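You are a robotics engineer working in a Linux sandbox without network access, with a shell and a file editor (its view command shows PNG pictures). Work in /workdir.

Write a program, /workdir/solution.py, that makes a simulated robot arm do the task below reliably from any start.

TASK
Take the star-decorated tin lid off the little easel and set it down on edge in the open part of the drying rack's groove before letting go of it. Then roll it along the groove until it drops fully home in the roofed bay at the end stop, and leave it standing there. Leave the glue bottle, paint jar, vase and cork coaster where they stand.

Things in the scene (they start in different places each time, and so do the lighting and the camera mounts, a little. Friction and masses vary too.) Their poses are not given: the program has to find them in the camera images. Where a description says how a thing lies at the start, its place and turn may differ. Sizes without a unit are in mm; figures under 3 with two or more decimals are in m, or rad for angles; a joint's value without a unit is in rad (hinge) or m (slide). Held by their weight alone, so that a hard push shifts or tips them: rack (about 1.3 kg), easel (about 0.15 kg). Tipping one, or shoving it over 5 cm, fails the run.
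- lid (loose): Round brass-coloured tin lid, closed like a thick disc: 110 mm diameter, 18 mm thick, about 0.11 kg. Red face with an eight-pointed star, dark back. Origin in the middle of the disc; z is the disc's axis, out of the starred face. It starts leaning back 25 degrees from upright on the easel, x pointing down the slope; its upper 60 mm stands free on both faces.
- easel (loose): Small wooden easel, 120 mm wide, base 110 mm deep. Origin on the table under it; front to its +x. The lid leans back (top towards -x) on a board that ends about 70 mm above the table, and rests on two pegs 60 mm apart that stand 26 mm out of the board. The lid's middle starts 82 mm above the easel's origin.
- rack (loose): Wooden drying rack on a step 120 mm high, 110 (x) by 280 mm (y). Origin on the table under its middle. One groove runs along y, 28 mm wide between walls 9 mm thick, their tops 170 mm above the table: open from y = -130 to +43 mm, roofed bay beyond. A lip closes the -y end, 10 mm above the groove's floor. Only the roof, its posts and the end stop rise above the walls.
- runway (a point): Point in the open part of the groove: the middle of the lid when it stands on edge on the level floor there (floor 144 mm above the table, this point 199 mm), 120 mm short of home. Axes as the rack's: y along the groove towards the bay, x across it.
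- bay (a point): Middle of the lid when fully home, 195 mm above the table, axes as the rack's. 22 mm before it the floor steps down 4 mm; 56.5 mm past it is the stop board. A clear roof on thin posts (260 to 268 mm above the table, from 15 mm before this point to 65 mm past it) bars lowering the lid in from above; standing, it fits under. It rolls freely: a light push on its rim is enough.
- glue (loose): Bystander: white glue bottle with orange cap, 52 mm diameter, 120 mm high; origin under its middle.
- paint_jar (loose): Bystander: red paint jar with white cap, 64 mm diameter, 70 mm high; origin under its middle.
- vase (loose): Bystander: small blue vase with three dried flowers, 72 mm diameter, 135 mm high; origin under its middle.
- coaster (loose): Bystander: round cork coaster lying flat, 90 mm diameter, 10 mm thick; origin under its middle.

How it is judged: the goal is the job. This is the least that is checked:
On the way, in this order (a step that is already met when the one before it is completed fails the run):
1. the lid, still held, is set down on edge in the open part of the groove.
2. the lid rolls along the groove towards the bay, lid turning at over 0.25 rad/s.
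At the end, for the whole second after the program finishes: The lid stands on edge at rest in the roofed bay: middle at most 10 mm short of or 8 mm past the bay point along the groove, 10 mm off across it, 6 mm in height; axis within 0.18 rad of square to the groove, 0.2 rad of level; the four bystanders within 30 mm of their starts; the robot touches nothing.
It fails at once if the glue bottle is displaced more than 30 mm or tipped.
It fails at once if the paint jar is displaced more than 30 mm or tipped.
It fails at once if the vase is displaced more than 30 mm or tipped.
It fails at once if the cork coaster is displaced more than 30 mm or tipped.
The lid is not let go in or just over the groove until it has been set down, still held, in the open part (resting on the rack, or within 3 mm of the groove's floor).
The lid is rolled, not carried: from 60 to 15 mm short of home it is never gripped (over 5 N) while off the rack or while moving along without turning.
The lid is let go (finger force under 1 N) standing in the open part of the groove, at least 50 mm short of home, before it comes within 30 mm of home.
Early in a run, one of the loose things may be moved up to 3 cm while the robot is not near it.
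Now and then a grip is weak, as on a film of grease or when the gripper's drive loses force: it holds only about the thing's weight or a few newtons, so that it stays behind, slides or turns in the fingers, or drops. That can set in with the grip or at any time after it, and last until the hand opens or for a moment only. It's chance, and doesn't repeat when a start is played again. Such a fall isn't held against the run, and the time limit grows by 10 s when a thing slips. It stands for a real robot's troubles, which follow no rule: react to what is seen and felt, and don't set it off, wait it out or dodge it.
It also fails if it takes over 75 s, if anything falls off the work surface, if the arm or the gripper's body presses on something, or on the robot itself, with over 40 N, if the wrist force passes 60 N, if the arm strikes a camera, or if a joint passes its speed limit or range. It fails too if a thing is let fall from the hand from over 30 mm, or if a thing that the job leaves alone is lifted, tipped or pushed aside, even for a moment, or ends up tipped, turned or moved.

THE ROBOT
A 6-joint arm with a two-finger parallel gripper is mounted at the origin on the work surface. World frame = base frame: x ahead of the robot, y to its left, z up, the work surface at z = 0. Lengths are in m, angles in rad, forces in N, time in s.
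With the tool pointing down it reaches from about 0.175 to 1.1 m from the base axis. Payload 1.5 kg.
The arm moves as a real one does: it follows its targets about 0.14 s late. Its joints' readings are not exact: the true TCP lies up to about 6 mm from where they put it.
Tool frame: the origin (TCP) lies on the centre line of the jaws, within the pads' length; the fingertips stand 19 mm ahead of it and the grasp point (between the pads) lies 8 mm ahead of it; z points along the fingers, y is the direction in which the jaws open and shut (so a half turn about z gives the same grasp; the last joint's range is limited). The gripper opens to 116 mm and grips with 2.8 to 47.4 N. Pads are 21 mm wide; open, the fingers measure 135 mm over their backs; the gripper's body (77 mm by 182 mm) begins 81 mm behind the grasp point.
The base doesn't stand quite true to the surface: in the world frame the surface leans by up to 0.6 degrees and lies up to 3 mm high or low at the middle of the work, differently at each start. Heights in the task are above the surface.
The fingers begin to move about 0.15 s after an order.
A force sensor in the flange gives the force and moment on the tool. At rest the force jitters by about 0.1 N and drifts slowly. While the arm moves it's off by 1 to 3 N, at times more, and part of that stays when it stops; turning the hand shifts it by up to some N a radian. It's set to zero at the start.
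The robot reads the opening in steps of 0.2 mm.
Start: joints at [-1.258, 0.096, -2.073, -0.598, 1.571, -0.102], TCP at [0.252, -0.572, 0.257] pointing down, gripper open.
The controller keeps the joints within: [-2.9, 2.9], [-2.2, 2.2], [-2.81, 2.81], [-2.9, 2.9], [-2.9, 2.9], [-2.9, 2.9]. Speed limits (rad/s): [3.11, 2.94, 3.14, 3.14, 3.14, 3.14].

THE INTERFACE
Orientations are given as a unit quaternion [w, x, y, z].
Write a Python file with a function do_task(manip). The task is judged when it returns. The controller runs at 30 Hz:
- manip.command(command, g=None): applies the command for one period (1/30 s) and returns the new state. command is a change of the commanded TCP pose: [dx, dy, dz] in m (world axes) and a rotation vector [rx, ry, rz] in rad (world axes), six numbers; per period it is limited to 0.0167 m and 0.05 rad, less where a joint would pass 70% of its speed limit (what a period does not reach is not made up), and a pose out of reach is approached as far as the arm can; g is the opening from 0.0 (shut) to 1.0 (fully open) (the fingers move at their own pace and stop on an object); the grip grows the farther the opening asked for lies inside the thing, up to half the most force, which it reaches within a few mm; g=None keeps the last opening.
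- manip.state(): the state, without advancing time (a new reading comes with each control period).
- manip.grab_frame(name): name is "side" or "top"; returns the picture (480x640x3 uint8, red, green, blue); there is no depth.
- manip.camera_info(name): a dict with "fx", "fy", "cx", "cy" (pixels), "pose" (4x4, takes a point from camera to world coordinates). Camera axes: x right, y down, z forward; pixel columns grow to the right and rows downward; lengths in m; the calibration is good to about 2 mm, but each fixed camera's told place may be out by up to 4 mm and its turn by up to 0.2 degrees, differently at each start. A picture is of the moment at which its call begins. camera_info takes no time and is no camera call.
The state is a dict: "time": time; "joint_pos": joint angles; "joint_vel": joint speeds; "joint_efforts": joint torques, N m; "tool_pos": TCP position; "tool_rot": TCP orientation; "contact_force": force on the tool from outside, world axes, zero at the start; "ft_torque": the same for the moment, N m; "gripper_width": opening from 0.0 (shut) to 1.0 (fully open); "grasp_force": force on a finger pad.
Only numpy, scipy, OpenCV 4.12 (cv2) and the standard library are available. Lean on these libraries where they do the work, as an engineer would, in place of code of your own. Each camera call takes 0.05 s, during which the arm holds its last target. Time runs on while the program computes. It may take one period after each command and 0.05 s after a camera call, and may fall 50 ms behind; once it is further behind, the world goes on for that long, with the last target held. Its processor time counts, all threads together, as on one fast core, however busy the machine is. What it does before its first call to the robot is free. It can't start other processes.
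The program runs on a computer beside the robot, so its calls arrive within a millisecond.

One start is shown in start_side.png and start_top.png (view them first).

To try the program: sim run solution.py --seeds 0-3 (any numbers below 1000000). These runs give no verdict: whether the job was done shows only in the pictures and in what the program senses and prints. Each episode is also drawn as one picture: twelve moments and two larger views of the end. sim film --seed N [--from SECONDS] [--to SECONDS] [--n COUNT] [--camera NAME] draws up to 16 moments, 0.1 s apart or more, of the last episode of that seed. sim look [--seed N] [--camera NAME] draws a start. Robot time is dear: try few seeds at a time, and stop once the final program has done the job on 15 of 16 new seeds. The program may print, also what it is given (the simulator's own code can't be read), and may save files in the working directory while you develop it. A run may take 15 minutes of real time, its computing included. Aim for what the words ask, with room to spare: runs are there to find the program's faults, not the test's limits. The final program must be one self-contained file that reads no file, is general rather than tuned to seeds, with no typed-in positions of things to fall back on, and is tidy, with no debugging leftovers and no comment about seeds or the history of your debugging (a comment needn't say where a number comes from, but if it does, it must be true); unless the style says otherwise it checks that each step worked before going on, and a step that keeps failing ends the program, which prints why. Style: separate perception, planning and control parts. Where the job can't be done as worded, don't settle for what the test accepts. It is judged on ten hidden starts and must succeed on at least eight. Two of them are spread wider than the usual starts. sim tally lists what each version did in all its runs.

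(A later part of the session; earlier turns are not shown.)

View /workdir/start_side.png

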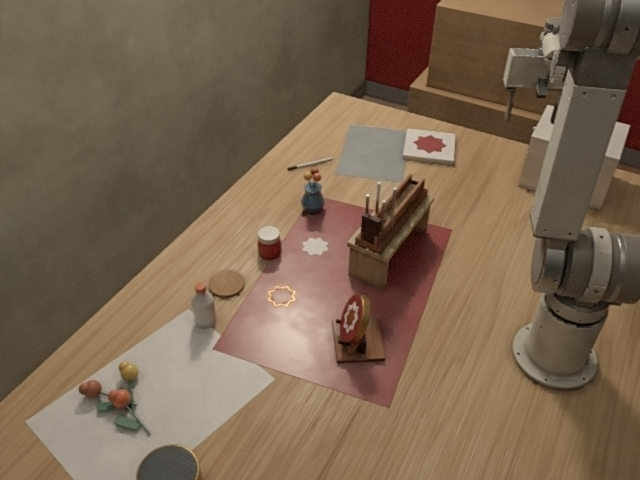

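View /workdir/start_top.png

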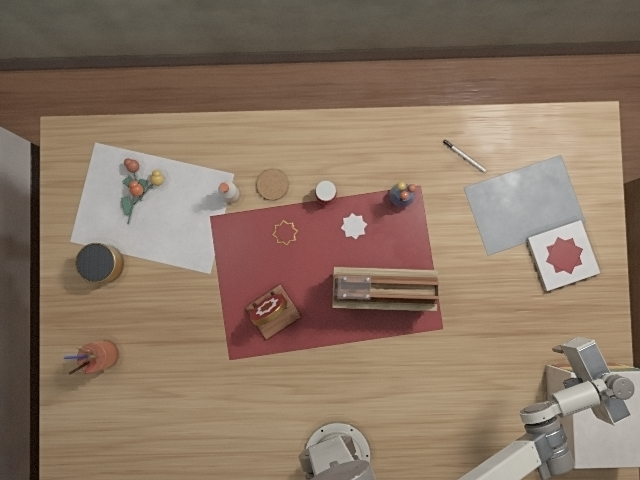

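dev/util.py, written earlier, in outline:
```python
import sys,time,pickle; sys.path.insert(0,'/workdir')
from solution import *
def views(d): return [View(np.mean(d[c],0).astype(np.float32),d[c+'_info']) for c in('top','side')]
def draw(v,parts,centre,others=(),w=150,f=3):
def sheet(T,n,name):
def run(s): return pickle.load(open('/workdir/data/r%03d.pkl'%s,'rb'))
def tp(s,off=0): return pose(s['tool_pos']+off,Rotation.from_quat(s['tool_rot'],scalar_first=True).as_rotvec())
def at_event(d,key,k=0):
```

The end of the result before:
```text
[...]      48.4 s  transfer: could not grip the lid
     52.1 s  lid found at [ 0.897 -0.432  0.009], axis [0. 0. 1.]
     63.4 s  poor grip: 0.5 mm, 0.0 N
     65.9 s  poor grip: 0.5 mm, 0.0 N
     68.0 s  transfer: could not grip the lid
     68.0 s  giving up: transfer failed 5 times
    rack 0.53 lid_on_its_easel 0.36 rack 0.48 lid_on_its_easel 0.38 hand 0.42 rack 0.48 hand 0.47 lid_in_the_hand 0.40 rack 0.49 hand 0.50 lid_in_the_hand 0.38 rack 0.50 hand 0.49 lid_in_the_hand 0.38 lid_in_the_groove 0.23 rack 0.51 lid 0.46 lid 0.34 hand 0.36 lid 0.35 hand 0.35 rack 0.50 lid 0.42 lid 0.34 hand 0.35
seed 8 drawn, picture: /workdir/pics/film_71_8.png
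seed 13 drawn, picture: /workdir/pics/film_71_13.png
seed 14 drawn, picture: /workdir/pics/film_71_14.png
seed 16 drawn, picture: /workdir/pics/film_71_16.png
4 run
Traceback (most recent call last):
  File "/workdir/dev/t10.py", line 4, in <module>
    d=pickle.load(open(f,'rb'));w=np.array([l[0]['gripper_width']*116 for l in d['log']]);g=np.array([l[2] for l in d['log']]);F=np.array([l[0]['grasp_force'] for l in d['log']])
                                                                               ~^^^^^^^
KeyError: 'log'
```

```bash
cd /workdir; cat > dev/show.py <<'E'
from util import *
d=run(int(sys.argv[1]));T=[];seen=set()
for i,(t,txt,e) in enumerate(d['ev']):
    if txt.startswith('#lid') and t>float(sys.argv[2]):
        n=e['n'];sh=d['shots'][n-4:n]
        V=[View(np.mean([x[2] for x in sh if x[1]==c],0).astype(np.float32),d['info'][c]) for c in('top','side')];V[1].shift=e['shift']
        st=sh[-1][0];tool=tp(st,e['offset']);rob=arm_parts(st['joint_pos'])+placed(hand_parts(st['gripper_width']*.116),tool)
        L=e['fit'][0]
        if 'hand' in txt: L=tool@L
        if 'easel' in txt: L=L@LID_ON_EASEL
        print(round(t,1),txt,round(e['fit'][1],2),(local(e['rack'],L[:3,3])*1000).round(1),L[:3,2].round(2),(e['offset']*1000).round(1),e['shift'].round(1),(e['fit'][0][:3,3]*1000).round(1))
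        for v in V:T+=[draw(v,[],L[:3,3],w=75,f=4),draw(v,[(LID,L)],L[:3,3],rob+placed(RACK_PARTS,e['rack']),w=75,f=4)]
sheet(T[:28],4,'show%s.png'%sys.argv[1])
E
python3 dev/show.py 8 25; python3 dev/show.py 13 0; python3 dev/show.py 16 0
```

View /workdir/pics/show8.png

View /workdir/pics/show13.png

View /workdir/pics/show16.png

View /workdir/pics/film_71_16.png

```text
27.6 #lid in the hand 0.45 [  8.8 -58.1 278.4] [ 1.   -0.08  0.02] [-0.1 -3.  -2.6] [ 0.9 -1.2] [-7.2  0.  14.1]
36.1 #lid in the groove 0.39 [ -3.6 -53.  198.9] [ 0.98  0.18 -0.  ] [-0.1 -3.  -2.6] [ 1.1 -0.9] [431.7 129.6 199. ]
43.5 #lid in the groove 0.39 [ -3.2  43.6 199. ] [ 0.99  0.15 -0.  ] [-0.7 -4.1 -2.1] [ 1.1 -0.9] [415.8 224.9 198.8]
1.1 #lid on its easel 0.49 [-27.7 536.9  84.2] [ 0.87 -0.24  0.42] [0. 0. 0.] [ 4.9 -0.7] [564.6 266.3   0. ]
6.4 #lid on its easel 0.51 [-25.3 564.1  84.6] [ 0.87 -0.24  0.43] [0. 0. 0.] [ 5.  -0.5] [565.2 266.7   0. ]
16.9 #lid 0.51 [-20.7 561.9  84. ] [ 0.76 -0.22  0.61] [ 4.5  3.6 -1.6] [ 5.5 -0.6] [568.9 263.7  81.3]
22.9 #lid 0.53 [-21.1 561.1  82.9] [ 0.76 -0.22  0.61] [ 4.5  3.6 -1.6] [ 4.9 -0.7] [568.4 262.9  80.2]
33.1 #lid in the hand 0.44 [  6.5 -55.2 280.5] [ 0.99 -0.14  0.04] [13.4  2.4 -6.3] [ 5.1 -0.9] [-7.5 -0.  15.7]
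37.6 #lid in the hand 0.4 [-2.000e-01 -5.500e+01  2.817e+02] [ 0.99 -0.14  0.02] [12.5  3.7 -6.1] [ 5.1 -0.9] [-8.2 -0.  14.8]
41.9 #lid in the hand 0.36 [  3.  -56.2 274.1] [ 0.99 -0.14  0.01] [13.   3.2 -6.4] [ 5.1 -0.9] [-2.7 -0.  17.4]
50.8 #lid in the groove 0.49 [ -1.4 -51.3 198.5] [ 0.99 -0.13  0.04] [13.   3.2 -6.4] [ 4.9 -0.7] [ 501.5 -345.4  198.8]
58.3 #lid in the groove 0.49 [ -0.9  64.7 194.8] [ 0.99 -0.13  0.04] [11.9  1.9 -5.2] [ 4.9 -0.7] [ 518.2 -230.7  194.5]
1.1 #lid on its easel 0.36 [-224.9  539.3   85.5] [0.74 0.52 0.42] [0. 0. 0.] [ 2.8 -4.9] [426. 256.  -0.]
6.1 #lid on its easel 0.38 [-218.4  541.7   85. ] [0.75 0.51 0.42] [0. 0. 0.] [ 3.1 -4.7] [426.5 256.2  -0. ]
14.4 #lid in the hand 0.4 [  6.3 -77.9 267.7] [ 1.   -0.09  0.  ] [  8.3  -9.1 -20.1] [ 1.7 -5.9] [ 5.8 -0.  41.3]
17.9 #lid in the hand 0.38 [ -0.8 -54.9 250.1] [ 1.   -0.09  0.  ] [  6.8  -7.7 -18.4] [ 1.2 -5.4] [10.4 -0.  73.3]
22.8 #lid in the hand 0.38 [  0.7 -55.  276.2] [ 1.   -0.09  0.  ] [  6.9  -8.1 -19.2] [ 1.3 -5.5] [ 8.2 -0.  76. ]
29.5 #lid in the groove 0.23 [ -5.1  15.6 198.8] [ 1.   -0.08 -0.02] [  6.9  -8.1 -19.2] [ 2.8 -4.9] [ 592.9 -283.8  198.7]
31.5 #lid 0.46 [319.9 -97.3   6.8] [0. 0. 1.] [  6.9  -8.1 -19.2] [ 0.6 -5.3] [ 907.5 -427.6    9. ]
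35.6 #lid 0.34 [ 308.9 -103.6    6.8] [0. 0. 1.] [  6.9  -8.1 -19.2] [ 2.8 -4.5] [ 895.9 -432.9    9. ]
36.9 #lid 0.35 [ 308.7 -103.6    6.8] [0. 0. 1.] [  1.1 -15.4 -30.5] [ 2.8 -4.6] [ 895.8 -432.9    9. ]
52.1 #lid 0.42 [ 309.7 -107.5    6.8] [0. 0. 1.] [  2.3 -13.3 -28.6] [ 2.6 -5.3] [ 897.  -432.3    9. ]
56.4 #lid 0.34 [ 308.6 -108.3    6.8] [0. 0. 1.] [  2.3 -13.3 -28.6] [ 2.8 -4.6] [ 895.8 -433.     9. ]
```

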